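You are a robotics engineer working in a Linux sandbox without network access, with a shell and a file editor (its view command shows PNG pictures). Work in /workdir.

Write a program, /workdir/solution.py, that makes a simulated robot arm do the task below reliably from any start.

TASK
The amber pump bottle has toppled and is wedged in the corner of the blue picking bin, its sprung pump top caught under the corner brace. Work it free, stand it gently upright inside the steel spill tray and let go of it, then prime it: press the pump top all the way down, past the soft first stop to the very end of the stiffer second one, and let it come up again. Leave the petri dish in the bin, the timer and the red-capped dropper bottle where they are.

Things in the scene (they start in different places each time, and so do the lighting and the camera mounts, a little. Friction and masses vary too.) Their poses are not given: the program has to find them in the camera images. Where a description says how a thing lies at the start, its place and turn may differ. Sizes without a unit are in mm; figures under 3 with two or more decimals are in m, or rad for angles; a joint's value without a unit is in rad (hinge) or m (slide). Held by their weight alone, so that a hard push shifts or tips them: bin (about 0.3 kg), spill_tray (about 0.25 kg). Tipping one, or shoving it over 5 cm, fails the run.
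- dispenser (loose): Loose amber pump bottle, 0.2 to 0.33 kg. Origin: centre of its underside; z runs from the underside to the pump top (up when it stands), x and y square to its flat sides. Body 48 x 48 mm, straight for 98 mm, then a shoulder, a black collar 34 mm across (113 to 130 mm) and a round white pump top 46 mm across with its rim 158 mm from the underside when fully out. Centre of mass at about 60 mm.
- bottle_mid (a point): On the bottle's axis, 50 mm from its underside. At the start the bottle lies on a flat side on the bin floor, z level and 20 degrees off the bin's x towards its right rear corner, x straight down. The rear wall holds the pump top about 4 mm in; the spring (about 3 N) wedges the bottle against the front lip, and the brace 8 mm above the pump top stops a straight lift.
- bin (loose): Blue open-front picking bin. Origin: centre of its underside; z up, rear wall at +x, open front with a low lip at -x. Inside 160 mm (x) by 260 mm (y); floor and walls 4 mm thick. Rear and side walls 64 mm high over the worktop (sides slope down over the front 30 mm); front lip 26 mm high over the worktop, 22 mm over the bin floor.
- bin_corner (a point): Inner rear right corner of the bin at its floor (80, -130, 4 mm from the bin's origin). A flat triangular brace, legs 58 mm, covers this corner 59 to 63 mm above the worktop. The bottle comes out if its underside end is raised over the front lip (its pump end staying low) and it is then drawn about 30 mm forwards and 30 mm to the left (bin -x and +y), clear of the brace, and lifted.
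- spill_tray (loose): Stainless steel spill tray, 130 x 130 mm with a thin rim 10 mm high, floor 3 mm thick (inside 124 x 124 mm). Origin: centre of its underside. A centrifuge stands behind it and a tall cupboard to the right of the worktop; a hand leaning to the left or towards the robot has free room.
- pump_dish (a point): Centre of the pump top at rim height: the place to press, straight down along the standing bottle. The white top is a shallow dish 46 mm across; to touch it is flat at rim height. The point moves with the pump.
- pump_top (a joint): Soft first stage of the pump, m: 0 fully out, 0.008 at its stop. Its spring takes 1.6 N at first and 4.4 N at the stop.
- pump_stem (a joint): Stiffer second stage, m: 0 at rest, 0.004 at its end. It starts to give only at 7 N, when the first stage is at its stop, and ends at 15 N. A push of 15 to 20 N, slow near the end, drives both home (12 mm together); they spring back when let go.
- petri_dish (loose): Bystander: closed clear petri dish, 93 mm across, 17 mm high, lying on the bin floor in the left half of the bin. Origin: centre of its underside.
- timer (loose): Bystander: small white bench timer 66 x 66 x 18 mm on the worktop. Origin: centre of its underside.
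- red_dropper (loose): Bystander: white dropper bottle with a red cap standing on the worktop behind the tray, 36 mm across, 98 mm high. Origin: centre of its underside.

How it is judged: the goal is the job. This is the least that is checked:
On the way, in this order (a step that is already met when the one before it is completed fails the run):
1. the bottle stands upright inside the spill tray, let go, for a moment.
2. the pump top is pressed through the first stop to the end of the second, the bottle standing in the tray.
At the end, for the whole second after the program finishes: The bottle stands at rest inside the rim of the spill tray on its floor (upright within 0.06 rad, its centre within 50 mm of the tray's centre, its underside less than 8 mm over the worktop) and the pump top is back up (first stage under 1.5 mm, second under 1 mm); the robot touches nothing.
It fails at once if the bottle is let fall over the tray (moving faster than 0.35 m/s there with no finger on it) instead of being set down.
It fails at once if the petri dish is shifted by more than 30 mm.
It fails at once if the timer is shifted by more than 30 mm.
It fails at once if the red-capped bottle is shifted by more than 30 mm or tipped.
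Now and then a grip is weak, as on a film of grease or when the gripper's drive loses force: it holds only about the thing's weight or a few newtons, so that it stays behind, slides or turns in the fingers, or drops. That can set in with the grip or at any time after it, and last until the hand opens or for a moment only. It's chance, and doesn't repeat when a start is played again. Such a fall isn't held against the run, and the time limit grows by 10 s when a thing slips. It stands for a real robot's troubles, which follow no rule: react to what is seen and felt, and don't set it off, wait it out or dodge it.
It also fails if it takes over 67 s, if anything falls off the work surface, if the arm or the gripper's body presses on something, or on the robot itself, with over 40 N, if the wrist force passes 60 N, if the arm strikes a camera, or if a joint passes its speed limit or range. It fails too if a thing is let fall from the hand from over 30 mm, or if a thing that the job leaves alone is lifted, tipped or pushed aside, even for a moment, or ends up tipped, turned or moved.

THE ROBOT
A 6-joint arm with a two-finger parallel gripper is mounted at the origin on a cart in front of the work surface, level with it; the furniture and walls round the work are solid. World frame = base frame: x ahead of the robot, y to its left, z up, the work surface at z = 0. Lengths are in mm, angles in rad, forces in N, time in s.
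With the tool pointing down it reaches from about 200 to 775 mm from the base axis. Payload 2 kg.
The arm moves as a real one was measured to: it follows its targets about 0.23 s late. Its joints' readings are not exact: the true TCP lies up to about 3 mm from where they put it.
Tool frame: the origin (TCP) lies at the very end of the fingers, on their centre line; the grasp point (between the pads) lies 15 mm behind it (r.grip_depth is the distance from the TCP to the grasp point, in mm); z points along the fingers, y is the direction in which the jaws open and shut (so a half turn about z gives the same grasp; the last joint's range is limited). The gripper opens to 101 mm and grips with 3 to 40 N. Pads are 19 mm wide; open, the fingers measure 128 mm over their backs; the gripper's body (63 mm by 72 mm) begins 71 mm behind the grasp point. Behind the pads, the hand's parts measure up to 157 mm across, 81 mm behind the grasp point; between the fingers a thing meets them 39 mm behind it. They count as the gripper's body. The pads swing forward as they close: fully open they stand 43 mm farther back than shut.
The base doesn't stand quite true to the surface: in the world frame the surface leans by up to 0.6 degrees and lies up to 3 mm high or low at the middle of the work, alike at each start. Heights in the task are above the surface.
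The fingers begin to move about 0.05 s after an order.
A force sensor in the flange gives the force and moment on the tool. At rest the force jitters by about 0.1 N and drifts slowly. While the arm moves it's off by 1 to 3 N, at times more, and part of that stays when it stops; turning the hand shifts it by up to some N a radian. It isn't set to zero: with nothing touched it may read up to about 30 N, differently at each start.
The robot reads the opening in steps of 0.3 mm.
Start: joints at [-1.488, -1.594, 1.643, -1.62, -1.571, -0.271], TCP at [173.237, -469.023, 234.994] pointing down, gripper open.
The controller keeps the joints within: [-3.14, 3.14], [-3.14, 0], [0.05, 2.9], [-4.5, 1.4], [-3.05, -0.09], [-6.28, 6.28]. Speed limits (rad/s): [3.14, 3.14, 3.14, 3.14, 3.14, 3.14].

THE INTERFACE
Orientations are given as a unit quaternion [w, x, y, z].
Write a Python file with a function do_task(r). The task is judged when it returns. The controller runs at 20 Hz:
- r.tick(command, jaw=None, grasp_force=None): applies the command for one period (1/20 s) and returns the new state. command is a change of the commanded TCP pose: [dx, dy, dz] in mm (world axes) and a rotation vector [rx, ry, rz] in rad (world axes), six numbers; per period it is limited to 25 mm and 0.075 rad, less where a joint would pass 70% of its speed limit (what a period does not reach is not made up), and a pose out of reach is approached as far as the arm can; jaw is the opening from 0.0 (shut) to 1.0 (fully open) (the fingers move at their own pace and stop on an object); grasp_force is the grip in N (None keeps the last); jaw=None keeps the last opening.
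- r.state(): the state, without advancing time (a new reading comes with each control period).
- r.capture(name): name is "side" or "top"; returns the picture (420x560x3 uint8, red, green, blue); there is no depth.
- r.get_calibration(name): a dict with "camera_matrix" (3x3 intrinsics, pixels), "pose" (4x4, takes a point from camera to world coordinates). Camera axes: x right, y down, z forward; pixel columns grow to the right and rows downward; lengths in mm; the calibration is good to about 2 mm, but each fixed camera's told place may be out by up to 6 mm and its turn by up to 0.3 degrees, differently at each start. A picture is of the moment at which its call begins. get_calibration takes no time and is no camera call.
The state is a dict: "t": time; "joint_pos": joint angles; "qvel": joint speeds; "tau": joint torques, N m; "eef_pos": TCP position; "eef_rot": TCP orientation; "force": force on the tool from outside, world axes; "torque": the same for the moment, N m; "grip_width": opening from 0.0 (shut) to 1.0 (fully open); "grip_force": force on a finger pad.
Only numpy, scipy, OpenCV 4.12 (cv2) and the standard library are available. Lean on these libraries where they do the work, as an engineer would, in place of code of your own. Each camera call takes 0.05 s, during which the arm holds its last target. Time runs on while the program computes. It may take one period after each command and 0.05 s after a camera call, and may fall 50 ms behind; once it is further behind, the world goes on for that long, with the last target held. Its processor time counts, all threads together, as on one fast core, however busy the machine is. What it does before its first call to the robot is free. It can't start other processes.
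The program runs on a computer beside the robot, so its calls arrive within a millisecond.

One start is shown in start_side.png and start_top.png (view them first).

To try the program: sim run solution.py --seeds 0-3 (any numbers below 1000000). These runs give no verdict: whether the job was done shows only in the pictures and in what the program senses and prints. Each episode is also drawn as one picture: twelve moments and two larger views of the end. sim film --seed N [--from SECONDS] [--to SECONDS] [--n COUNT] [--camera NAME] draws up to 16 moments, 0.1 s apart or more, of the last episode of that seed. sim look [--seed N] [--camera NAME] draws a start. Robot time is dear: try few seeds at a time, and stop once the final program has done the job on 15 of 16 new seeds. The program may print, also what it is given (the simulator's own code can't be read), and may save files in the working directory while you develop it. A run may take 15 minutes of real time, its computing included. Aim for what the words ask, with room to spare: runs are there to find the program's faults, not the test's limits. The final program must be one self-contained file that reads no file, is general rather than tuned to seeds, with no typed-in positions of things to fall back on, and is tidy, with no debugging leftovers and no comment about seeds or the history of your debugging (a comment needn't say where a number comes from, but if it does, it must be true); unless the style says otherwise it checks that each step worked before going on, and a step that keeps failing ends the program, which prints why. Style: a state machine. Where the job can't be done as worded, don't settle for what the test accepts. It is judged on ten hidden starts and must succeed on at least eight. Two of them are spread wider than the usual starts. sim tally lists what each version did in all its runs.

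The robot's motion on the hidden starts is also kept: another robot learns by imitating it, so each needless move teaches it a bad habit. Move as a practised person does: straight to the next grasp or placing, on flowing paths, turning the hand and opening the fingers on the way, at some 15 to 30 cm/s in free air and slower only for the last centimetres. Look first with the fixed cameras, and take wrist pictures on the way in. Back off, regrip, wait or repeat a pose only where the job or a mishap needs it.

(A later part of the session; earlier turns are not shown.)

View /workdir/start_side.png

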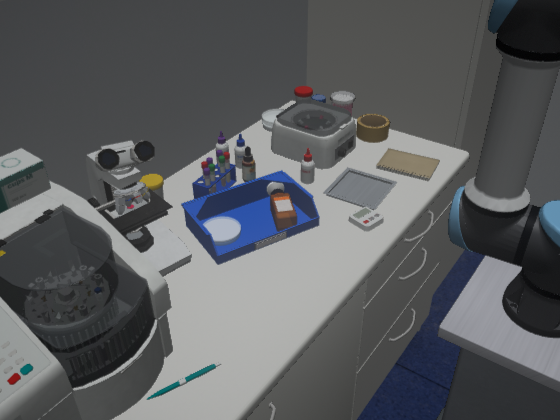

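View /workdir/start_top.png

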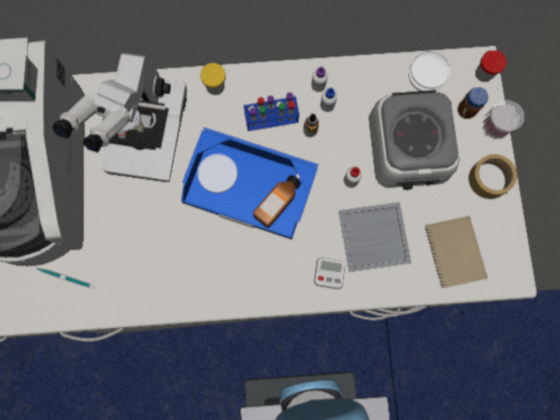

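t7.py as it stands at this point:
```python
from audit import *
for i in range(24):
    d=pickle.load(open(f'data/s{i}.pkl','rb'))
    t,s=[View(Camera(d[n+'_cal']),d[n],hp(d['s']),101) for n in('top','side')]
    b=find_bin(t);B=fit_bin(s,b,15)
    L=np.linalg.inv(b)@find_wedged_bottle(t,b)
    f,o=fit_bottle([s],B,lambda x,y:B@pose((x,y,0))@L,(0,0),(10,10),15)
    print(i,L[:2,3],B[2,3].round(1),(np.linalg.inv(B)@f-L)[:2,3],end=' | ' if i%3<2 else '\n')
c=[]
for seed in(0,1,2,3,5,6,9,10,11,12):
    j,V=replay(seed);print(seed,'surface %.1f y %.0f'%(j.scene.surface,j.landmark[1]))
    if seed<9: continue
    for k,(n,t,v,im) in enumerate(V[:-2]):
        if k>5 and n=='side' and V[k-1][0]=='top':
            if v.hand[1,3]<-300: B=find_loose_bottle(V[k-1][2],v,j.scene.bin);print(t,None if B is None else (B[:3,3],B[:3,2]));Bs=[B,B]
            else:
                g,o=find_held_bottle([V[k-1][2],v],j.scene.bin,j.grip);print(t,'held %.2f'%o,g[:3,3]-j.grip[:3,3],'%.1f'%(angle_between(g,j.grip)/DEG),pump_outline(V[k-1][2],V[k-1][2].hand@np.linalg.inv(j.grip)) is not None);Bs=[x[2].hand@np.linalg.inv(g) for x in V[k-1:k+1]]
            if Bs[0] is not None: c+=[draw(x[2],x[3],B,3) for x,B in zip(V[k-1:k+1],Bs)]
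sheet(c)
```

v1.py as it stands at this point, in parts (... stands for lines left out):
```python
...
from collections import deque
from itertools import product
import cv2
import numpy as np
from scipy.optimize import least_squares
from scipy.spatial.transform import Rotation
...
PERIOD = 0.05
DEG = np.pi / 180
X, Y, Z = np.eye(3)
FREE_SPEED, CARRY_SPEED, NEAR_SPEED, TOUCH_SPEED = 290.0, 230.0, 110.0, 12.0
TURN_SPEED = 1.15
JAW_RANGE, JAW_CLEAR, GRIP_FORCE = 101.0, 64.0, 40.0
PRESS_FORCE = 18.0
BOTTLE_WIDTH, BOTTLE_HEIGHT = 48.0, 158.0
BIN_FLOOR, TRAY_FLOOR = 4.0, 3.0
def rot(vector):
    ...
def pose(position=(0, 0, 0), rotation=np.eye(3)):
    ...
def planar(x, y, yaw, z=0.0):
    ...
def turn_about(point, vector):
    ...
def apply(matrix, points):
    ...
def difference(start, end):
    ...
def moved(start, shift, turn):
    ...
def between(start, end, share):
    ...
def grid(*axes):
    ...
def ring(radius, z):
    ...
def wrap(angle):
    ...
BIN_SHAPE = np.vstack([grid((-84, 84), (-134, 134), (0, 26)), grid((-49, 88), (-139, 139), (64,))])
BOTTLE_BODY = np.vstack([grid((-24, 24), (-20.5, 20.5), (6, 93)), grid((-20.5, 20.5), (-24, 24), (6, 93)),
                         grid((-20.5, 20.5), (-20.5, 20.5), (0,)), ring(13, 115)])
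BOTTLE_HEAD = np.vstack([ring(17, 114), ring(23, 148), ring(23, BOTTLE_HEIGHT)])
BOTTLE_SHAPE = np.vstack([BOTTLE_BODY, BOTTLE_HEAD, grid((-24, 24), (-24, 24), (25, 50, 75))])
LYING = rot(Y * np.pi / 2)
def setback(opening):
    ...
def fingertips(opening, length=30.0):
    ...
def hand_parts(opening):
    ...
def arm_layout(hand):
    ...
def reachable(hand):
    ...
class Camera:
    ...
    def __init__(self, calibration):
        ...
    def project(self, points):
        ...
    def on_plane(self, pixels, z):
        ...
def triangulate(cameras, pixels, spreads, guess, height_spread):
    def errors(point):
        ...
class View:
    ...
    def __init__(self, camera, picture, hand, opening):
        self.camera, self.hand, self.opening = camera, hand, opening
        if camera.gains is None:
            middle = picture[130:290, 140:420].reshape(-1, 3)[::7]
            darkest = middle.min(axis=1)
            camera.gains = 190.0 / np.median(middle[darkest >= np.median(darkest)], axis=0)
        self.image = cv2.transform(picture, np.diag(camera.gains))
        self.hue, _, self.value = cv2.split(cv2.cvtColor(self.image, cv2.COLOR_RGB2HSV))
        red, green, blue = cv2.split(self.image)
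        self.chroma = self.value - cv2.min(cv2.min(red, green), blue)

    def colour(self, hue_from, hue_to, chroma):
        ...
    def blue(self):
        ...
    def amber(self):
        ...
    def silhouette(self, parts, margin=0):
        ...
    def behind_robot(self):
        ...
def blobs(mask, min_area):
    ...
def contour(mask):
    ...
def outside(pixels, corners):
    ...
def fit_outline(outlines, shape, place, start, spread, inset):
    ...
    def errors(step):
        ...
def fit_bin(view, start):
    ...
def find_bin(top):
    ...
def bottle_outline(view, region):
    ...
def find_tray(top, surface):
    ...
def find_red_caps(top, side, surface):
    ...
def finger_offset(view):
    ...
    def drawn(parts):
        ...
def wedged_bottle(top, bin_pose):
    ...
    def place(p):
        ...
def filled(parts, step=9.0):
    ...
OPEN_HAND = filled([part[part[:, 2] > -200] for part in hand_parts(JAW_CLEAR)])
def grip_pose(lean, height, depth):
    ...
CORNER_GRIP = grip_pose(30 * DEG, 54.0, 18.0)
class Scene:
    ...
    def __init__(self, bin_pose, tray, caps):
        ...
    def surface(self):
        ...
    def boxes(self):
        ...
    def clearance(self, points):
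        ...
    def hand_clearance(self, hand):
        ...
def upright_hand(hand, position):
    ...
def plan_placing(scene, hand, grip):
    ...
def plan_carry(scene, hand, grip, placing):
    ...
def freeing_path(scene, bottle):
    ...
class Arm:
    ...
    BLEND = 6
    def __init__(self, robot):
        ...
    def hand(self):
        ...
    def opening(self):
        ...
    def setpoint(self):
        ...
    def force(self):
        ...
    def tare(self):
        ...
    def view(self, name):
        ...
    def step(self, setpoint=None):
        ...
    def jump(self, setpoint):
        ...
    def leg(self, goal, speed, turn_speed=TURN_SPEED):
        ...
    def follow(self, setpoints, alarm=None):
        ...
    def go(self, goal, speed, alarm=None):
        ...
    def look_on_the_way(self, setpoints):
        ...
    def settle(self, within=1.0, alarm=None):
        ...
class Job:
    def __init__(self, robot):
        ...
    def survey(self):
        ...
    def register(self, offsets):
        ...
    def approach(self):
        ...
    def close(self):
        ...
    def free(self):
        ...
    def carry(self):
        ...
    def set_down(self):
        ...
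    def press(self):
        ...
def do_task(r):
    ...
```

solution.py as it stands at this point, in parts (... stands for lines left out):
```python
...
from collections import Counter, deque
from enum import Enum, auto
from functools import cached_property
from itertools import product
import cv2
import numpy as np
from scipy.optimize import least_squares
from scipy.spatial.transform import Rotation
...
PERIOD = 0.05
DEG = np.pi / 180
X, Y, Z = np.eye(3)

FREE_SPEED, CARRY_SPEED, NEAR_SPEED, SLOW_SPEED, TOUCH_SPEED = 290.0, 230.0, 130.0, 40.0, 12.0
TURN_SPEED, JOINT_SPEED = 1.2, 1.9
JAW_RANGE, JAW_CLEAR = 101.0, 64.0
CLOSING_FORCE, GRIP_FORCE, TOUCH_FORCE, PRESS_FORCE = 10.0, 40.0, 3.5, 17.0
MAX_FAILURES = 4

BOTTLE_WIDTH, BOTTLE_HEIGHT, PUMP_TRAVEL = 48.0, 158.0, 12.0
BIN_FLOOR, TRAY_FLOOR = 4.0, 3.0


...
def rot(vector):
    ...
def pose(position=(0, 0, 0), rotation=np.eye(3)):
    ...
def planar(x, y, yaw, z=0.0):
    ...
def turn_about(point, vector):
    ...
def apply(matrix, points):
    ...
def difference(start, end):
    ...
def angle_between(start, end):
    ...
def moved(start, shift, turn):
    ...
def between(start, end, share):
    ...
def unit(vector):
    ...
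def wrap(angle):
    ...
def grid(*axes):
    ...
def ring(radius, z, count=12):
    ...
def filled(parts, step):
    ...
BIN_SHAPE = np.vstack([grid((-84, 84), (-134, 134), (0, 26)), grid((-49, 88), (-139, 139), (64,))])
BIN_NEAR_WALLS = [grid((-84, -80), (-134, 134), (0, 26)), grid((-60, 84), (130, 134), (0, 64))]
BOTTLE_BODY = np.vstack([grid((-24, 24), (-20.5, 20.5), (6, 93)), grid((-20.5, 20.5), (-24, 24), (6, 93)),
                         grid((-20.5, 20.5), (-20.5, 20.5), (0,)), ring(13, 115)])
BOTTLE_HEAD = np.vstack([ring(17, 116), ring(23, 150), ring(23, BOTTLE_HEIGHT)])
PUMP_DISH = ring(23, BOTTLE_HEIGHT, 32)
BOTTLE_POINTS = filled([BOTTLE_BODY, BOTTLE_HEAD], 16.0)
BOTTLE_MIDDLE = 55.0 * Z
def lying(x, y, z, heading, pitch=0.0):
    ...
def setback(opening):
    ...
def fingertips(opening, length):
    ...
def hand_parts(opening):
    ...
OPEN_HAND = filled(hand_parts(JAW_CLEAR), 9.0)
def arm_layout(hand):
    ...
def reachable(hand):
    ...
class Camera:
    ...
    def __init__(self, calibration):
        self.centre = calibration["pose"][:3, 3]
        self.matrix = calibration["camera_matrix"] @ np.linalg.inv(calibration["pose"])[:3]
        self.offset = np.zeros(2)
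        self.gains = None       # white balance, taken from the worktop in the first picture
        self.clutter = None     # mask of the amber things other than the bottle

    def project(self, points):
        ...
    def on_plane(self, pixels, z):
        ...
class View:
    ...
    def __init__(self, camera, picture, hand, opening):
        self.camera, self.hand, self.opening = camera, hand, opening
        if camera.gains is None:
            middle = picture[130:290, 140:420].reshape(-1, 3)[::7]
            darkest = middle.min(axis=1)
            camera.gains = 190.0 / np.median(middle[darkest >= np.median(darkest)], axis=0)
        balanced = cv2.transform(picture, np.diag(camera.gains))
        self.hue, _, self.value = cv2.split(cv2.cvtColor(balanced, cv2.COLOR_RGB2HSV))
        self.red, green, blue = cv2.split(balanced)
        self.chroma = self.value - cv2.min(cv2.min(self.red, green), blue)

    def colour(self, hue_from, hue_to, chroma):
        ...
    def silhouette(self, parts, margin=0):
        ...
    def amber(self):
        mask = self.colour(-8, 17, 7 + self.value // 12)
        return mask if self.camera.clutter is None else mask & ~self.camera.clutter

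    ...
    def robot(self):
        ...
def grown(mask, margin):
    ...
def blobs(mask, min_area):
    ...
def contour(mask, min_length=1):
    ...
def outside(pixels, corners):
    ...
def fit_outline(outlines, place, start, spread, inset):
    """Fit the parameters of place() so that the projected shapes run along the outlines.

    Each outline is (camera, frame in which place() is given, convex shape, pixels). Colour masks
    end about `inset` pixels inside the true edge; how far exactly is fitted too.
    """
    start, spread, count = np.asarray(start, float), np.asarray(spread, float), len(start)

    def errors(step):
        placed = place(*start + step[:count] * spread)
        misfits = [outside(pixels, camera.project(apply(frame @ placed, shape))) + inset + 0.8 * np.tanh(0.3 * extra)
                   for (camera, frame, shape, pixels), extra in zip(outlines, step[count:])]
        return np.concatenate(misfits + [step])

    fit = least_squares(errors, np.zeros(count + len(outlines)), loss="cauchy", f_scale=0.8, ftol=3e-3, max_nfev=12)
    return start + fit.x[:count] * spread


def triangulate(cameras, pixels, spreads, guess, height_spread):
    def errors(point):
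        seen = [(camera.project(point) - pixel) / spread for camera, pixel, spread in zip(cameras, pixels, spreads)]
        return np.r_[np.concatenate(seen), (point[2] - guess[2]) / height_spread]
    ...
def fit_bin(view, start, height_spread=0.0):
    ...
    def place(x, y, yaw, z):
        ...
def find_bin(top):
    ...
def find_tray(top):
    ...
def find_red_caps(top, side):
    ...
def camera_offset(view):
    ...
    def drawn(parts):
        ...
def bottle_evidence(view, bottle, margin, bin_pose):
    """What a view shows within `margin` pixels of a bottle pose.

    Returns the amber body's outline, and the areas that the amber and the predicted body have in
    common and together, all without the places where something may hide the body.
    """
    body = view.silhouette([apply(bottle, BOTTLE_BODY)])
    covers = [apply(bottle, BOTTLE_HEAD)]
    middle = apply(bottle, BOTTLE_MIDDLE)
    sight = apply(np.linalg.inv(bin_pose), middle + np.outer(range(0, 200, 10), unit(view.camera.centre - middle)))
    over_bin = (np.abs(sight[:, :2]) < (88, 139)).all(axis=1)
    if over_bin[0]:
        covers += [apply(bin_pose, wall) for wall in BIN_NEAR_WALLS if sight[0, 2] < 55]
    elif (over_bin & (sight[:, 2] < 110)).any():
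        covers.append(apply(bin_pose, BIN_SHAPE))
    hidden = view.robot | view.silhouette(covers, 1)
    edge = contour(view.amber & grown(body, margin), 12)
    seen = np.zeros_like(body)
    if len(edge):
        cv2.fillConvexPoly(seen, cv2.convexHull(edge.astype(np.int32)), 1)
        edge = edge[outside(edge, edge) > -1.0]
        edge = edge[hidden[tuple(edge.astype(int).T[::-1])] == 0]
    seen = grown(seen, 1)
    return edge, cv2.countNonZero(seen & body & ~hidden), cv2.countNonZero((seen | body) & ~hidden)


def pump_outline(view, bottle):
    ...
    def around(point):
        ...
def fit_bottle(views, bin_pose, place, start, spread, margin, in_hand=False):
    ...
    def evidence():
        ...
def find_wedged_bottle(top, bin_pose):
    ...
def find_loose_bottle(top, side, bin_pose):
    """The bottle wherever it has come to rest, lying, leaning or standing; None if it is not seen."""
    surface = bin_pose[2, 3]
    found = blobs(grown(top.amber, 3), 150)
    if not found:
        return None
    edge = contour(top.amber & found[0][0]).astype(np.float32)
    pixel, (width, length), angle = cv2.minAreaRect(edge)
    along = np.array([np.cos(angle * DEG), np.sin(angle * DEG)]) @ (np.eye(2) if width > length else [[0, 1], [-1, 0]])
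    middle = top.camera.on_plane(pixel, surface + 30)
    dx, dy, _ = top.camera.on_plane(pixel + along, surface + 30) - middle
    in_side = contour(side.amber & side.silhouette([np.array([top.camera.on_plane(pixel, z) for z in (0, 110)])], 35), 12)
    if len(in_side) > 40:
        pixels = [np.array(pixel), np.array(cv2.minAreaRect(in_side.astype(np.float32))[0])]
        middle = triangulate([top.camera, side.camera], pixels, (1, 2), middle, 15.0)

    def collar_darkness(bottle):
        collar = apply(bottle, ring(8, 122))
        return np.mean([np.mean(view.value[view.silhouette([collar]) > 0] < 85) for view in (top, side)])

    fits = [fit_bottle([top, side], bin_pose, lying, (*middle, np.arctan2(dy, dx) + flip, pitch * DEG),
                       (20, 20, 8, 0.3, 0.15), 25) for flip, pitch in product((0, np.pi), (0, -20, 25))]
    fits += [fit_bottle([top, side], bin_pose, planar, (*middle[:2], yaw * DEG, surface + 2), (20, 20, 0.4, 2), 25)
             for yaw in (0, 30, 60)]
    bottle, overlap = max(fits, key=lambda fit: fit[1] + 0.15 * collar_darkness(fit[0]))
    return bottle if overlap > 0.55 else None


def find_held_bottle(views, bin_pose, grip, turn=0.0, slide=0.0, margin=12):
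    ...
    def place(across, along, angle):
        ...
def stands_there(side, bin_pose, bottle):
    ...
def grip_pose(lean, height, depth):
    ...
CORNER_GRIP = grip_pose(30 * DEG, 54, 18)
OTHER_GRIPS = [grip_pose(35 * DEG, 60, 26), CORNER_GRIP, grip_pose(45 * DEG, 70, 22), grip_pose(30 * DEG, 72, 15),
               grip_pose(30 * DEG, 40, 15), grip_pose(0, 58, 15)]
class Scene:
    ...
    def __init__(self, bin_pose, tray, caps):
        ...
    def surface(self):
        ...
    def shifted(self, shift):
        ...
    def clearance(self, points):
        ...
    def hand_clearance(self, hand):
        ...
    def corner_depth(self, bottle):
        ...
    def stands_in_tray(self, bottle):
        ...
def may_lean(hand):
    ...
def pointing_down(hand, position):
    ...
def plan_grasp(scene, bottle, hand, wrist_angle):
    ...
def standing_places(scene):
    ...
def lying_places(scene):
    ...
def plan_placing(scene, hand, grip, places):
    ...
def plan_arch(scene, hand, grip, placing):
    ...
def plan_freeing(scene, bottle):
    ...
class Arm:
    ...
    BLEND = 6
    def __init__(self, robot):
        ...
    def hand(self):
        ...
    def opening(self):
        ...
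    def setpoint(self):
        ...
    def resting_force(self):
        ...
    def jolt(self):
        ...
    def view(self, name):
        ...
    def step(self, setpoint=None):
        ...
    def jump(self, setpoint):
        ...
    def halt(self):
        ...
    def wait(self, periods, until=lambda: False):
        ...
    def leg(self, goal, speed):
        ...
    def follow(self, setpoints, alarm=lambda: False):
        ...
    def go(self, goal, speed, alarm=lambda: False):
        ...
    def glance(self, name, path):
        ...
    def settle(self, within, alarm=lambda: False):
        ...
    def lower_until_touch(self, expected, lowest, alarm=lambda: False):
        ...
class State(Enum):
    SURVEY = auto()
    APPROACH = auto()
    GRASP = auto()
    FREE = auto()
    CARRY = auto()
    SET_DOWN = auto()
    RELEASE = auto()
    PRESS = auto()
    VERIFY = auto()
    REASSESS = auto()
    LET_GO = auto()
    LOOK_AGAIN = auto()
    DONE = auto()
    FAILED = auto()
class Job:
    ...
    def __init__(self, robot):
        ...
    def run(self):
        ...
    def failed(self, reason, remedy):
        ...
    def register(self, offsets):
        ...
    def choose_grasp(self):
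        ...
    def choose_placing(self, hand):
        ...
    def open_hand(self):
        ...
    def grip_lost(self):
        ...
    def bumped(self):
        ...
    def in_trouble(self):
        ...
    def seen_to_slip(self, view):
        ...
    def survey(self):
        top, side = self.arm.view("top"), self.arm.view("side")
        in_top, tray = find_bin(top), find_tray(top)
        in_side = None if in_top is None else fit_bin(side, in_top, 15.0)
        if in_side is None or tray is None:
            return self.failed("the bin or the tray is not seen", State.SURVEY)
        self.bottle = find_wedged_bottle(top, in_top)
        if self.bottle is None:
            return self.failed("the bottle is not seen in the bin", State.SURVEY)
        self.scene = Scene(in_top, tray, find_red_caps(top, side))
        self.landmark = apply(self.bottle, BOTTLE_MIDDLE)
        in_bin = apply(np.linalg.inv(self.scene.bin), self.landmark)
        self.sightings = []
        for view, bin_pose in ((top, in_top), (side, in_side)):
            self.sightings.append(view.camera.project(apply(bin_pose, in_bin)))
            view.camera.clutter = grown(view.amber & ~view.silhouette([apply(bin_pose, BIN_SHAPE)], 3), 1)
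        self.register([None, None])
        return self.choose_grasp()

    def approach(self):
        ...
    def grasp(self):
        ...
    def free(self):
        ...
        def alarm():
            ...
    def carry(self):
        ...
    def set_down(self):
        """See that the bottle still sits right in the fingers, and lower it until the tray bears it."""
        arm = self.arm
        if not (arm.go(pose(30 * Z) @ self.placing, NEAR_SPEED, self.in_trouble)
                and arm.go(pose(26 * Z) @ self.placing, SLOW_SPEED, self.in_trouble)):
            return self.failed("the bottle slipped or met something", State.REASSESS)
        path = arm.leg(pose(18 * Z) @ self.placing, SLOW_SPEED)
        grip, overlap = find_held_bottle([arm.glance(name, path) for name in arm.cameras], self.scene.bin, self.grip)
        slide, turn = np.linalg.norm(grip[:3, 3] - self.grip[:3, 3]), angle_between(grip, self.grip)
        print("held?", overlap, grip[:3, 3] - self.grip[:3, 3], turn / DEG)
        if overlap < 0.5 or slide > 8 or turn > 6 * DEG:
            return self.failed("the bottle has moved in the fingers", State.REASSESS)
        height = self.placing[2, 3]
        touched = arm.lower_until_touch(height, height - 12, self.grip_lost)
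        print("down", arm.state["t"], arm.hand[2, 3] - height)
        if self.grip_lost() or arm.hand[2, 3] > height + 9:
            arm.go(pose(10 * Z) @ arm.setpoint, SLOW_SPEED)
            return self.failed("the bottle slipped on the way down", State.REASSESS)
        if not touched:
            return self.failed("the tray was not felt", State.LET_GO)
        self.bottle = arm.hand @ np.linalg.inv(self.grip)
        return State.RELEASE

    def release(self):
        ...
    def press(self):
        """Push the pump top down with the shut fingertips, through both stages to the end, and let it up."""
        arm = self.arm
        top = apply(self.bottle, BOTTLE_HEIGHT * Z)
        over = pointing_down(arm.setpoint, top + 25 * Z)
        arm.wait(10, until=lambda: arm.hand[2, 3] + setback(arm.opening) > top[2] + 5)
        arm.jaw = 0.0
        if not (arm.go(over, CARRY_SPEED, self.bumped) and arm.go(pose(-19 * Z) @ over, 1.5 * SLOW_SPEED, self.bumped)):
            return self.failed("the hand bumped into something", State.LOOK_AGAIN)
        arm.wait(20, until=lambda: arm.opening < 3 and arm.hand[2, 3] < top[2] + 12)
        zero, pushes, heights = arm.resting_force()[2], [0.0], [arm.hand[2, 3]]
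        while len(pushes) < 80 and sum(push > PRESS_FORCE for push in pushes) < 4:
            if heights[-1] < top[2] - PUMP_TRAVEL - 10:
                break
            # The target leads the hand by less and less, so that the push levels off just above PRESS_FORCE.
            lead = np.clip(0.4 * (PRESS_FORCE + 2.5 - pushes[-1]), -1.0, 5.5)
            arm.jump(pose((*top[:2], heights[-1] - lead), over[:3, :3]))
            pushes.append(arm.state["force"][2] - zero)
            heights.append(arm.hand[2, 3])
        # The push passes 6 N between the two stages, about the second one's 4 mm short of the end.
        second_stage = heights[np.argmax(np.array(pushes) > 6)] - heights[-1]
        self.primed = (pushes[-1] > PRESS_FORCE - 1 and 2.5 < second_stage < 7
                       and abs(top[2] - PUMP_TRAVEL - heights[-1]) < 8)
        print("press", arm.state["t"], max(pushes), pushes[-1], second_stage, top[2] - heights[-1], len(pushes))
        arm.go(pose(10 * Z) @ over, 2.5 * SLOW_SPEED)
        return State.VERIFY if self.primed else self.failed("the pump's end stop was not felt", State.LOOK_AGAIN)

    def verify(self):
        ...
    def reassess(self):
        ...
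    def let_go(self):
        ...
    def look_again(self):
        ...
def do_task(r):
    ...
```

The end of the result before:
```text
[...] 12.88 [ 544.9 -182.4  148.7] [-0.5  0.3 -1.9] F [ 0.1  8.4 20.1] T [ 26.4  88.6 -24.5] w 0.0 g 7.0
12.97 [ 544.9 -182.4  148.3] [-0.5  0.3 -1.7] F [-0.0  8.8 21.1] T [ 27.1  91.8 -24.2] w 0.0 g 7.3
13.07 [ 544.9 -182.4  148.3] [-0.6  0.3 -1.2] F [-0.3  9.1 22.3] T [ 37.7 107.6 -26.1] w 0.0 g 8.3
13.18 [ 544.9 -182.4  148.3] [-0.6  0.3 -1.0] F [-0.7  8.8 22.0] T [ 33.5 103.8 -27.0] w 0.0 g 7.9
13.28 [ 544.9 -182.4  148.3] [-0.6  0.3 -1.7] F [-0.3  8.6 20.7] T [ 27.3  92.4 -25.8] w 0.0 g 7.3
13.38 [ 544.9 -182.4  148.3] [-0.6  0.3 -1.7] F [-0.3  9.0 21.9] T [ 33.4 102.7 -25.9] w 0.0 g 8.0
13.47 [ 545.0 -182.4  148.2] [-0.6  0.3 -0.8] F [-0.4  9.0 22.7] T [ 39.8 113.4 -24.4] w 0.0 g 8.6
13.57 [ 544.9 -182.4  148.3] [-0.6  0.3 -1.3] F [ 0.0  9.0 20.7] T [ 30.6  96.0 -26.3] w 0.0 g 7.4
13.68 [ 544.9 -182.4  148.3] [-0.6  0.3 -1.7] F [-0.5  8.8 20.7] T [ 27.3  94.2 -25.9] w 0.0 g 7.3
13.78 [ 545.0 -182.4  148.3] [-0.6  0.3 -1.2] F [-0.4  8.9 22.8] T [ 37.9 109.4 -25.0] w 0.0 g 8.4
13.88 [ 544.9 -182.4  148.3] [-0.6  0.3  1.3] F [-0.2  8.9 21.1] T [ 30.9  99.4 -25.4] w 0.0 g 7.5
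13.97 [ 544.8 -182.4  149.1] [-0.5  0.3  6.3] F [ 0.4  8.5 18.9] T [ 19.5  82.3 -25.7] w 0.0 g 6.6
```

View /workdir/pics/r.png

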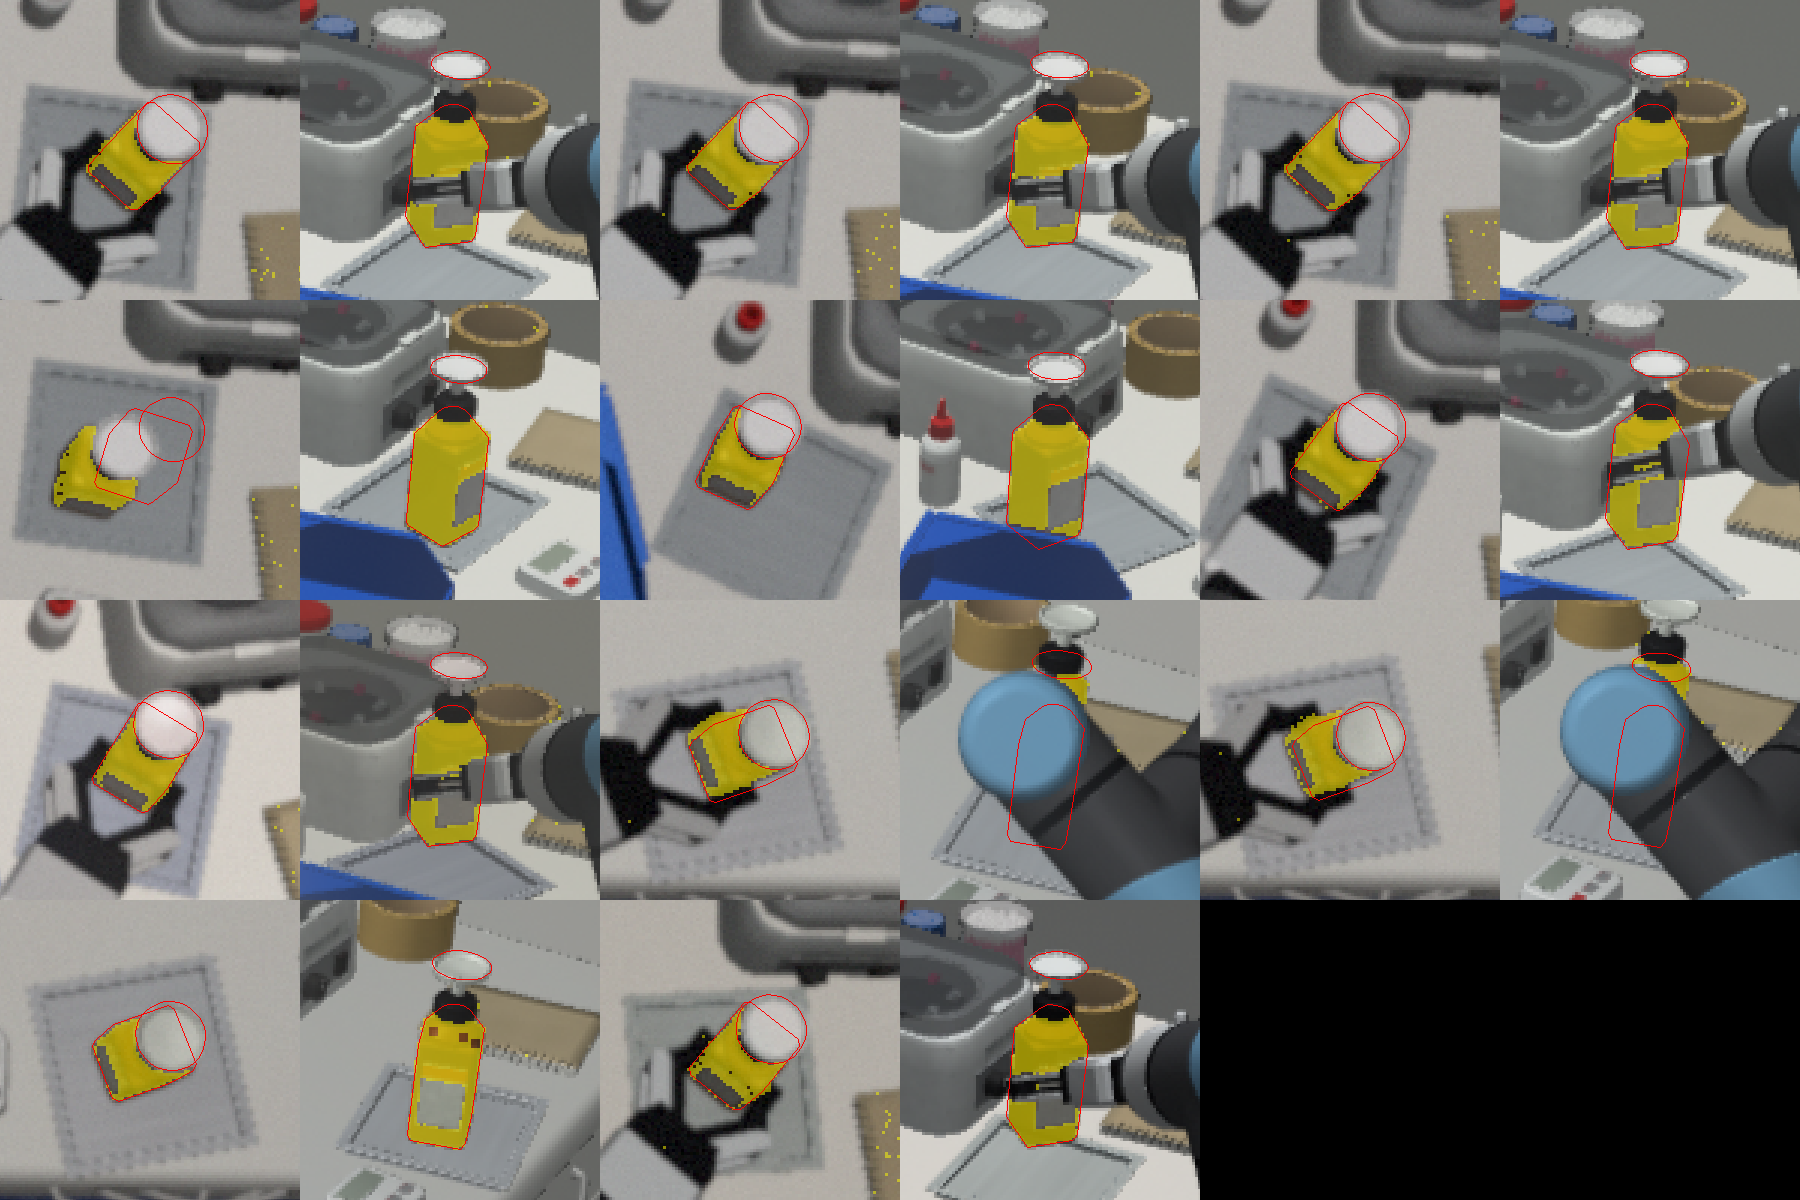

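```bash
cd /workdir; python3 - <<'E'
s=open('solution.py').read()
def rep(a,b):
    global s
    assert s.count(a)==1,(a,s.count(a)); s=s.replace(a,b)
a=s.index('    def errors(step):');b=s.index('    return start + fit.x[:count]')
s=s[:a]+'''    def errors(step):
        placed = place(*start + step[:count] * spread)
        misfits = np.concatenate([outside(pixels, camera.project(apply(frame @ placed, shape))) + inset + 0.2 * extra
                                  for (camera, frame, shape, pixels), extra in zip(outlines, step[count:])])
        # A Cauchy loss for the pixels, some of which are strays, and a plain square for the priors.
        return np.r_[0.6 * np.sign(misfits) * np.sqrt(np.log1p(misfits ** 2)), step]

    fit = least_squares(errors, np.zeros(count + len(outlines)), ftol=1e-3, max_nfev=15)
'''+s[b:]
rep('''        self.clutter = None     # mask of the amber things other than the bottle''','''        self.backdrop = None    # the first picture with the bin blanked out: what is not the bottle''')
rep('''        balanced = cv2.transform(picture, np.diag(camera.gains))
        self.hue, _, self.value = cv2.split(cv2.cvtColor(balanced, cv2.COLOR_RGB2HSV))
        self.red, green, blue = cv2.split(balanced)
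''','''        self.image = cv2.transform(picture, np.diag(camera.gains))
        self.hue, _, self.value = cv2.split(cv2.cvtColor(self.image, cv2.COLOR_RGB2HSV))
        self.red, green, blue = cv2.split(self.image)
''')
rep('''        return mask if self.camera.clutter is None else mask & ~self.camera.clutter
''','''        if self.camera.backdrop is None:
            return mask
        return mask & (cv2.transform(cv2.absdiff(self.image, self.camera.backdrop), np.ones((1, 3))) > 36)
''')
rep('''            view.camera.clutter = grown(view.amber & ~view.silhouette([apply(bin_pose, BIN_SHAPE)], 3), 1)
''','''            view.camera.backdrop = view.image.copy()
            view.camera.backdrop[view.silhouette([apply(bin_pose, BIN_SHAPE)]) > 0] = 255
''')
rep('''    found = blobs(grown(top.amber, 3), 150)
    if not found:
        return None
    edge = contour(top.amber & found[0][0]).astype(np.float32)
''','''    solid = cv2.medianBlur(top.amber, 3)
    found = blobs(grown(solid, 12), 1)
    if not found:
        return None
    edge = contour(max((solid & mask for mask, _ in found), key=cv2.countNonZero)).astype(np.float32)
''')
rep("edge = contour(view.amber & grown(body, margin), 12)","edge = contour(view.amber & grown(body, margin), 16)")
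a=s.index("        zero, pushes, heights");b=s.index("        # The push passes 6 N")
s=s[:a]+'''        zero, pushes, heights = arm.resting_force()[2], [0.0], [arm.hand[2, 3]]
        while pushes[-1] < PRESS_FORCE and arm.setpoint[2, 3] > top[2] - PUMP_TRAVEL - 14:
            speed = np.clip(26 - 2.0 * pushes[-1], 3.5, 24)
            arm.jump(pose(-speed * PERIOD * Z) @ arm.setpoint)
            pushes.append(arm.state["force"][2] - zero)
            heights.append(arm.hand[2, 3])
        for _ in range(3):      # keep it on the stop for a moment, without the push growing
            arm.jump(pose(-0.5 * Z) @ pose((*top[:2], heights[-1]), over[:3, :3]))
'''+s[b:]
rep('''        self.primed = (pushes[-1] > PRESS_FORCE - 1 and 2.5 < second_stage < 7
                       and abs(top[2] - PUMP_TRAVEL - heights[-1]) < 8)
''','''        self.primed = pushes[-1] >= PRESS_FORCE and 2.5 < second_stage < 7
''')
rep("10.0, 40.0, 3.5, 17.0","10.0, 40.0, 3.5, 17.5")
rep("overlap < 0.5 or slide > 8 or turn > 6 * DEG","overlap < 0.5 or slide > 15 or turn > 7 * DEG")
rep("height, height - 12, self.grip_lost","height, height - 18, self.grip_lost")
rep('''        self.bottle = arm.hand @ np.linalg.inv(self.grip)
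''','''        x, y, _ = apply(arm.hand @ np.linalg.inv(grip), 0 * Z)
        self.bottle = pose((x, y, self.scene.surface + TRAY_FLOOR), (self.placing @ np.linalg.inv(self.grip))[:3, :3])
''')
open('solution.py','w').write(s)
E
sed -i 's/^def draw/def draw/' audit.py; python3 t7.py;  python3 t6.py | awk '{ if ($0 ~ /loose/) {sub(/ APPROACH.*loose/,""); print} else if ($0 !~ /slip/) print}' | paste - - -
```

View /workdir/pics/r.png

```text
0 [-72.5 -53.6] -9.7 [ 1.2 -0.5] | 1 [-71.5 -54.2] -4.7 [-0.4 -0.3] | 2 [-72.6 -54.2] -7.3 [-0.8  0.5]
3 [-72.5 -53.9] 1.7 [ 2.8 -1.7] | 4 [-72.1 -53.3] -7.4 [ 2.3 -2.2] | 5 [-71.7 -54. ] -6.1 [-0.2 -0.8]
6 [-71.4 -54.3] -1.2 [-1.6  0.5] | 7 [-72.2 -53.3] -4.3 [ 1.5 -0.8] | 8 [-72.7 -54.9] -7.3 [-0.6 -0.2]
9 [-72.  -53.4] -16.0 [-2.   0.4] | 10 [-71.4 -54. ] -6.6 [-1.2  0.9] | 11 [-72.9 -53.3] 4.7 [ 3.1 -1.1]
12 [-72.1 -53.8] -0.5 [ 0.3 -0.9] | 13 [-70.3 -55. ] -4.4 [-1.   0.2] | 14 [-72.  -54.1] -4.7 [ 0.3 -0.3]
15 [-68.9 -54.9] -8.5 [-2.2  0.1] | 16 [-72.6 -53.8] -0.9 [ 1.2 -0.8] | 17 [-70.6 -54.6] 0.6 [-2.3  0.2]
18 [-71.5 -53.7] -7.1 [-0.6 -0.7] | 19 [-72.1 -53.2] -2.7 [ 0.1 -1.3] | 20 [-72.2 -54.2] 1.1 [0.2 0.2]
21 [-71.7 -54.6] -12.2 [ 0.2 -0.4] | 22 [-71.7 -54.2] -8.0 [ 8.8 -6. ] | 23 [-71.9 -54. ] -5.0 [-0.2  0.1]
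0 surface 0.7 y 95
1 surface -0.5 y -6
2 surface 0.5 y 30
3 surface 0.1 y 23
5 surface 1.3 y 165
6 surface 1.3 y 69
9 surface 1.7 y 11
7.9833 held 0.90 [-7.9 -0.   3.3] 2.8 True
8.7833 held 0.93 [-8.8 -0.   3.9] 0.9 True
9.5583 held 0.90 [-8.3 -0.   3.4] 1.5 True
14.4583 (array([ 527.3, -181.1,    1.4]), array([0., 0., 1.]))
20.1333 (array([ 514.4, -161.5,    1.5]), array([0., 0., 1.]))
23.6917 (array([ 568.5, -129.5,    3.9]), array([0., 0., 1.]))
23.8917 (array([ 568.6, -129.7,    3.8]), array([0., 0., 1.]))
28.5333 held 0.93 [ 6.1 -0.  10.6] 6.1 True
10 surface 0.5 y -3
7.975 held 0.93 [-3.7 -0.   2.3] 1.6 True
11 surface 1.1 y 135
8.25 held 0.96 [ 0.7 -0.  10.3] 0.1 True
9.05 held 0.90 [ 0.5 -0.   5.9] 0.4 True
13.05 (array([ 430.9, -155.5,    0.2]), array([0., 0., 1.]))
12 surface 0.8 y 168
8.5167 held 0.91 [-1.7 -0.   2.9] 2.8 True
0 [ -0.3   0.8  -0.   -0.3  -0.7 100. ]	1 [-0.7  0.9 -0.1  0.1 -0.9 99.9]	2 [ 0.9  0.8 -0.1  0.3 -0.8 99.9]
3 [ 0.6  0.9 -0.2 -2.1 -0.9 99.8]	4 [ -5.4   0.3   0.9   1.3  -0.7 100.6]	5 [-1.4  0.9 -0.3 -0.3 -1.2 99.7]
6 [ 0.7  0.8 -0.8 -0.4 -1.  99.2]	7 [ -0.2   0.7   0.   -0.4  -0.7 100. ]	8 [-0.9  1.4 -0.1 -0.  -1.3 99.9]
9 [-1.  -0.1 -0.8  0.7 -0.1 99.2]	10 [ 0.2  0.6 -0.3  1.2 -0.9 99.7]	11 [  2.5   1.5   0.   -0.1  -1.2 100. ]
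12 [ -1.6   0.6   0.   -0.   -0.8 100. ]	13 [ 0.6  0.2 -0.4 -0.4 -0.4 99.6]	14 [ -0.9   0.9   0.1   0.5  -0.9 100.1]
15 [-0.3  0.  -0.6 -0.3 -0.6 99.4]	16 [ 1.   0.8 -0.2 -1.4 -0.9 99.7]	17 [-0.6  0.5 -1.7 -0.4 -0.6 98.3]
18 [-1.2  0.4 -0.5 -0.4 -0.8 99.4]	19 [-1.4  0.5 -0.3 -1.3 -1.1 99.7]	20 [ 1.2  0.6 -0.1 -0.4 -0.4 99.9]
21 [ -1.3   0.6   0.2   0.7  -0.7 100.2]	22 [-11.3   0.5   1.5   3.4  -0.8 100.4]	23 [-0.5  0.4 -0.2  0.6 -0.5 99.8]
    5.2 0.95 [-2.7 -0.   1.6] 1.0 0.007 0.007	    5.7 0.96 [-3.1 -0.   0.4] 0.7 0.005 0.007	    6.2 0.94 [-3.1 -0.   1.1] 1.3 0.006 0.008
    6.7 0.94 [-2.9 -0.   1.3] 0.8 0.006 0.007	    7.2 0.95 [-3.  -0.   1.1] 0.8 0.006 0.006	    7.7 0.94 [-2.6 -0.   2.4] 0.4 0.005 0.006
    8.2 0.92 [-1.3 -0.   2.5] 0.6 0.005 0.007	    8.7 0.94 [-2.5 -0.   2. ] 0.1 0.005 0.005	    9.2 0.91 [-2.6 -0.   2.2] 4.2 0.005 0.006
    9.7 0.92 [-4.9 -0.   6. ] 4.7 0.005 0.007	    10.2 0.86 [-4.8 -0.   6.8] 2.2 0.005 0.009	    10.7 0.88 [-5.2 -0.   7. ] 1.5 0.005 0.009
    11.2 0.86 [-2.7 -0.   4.8] 0.4 0.005 0.010
```

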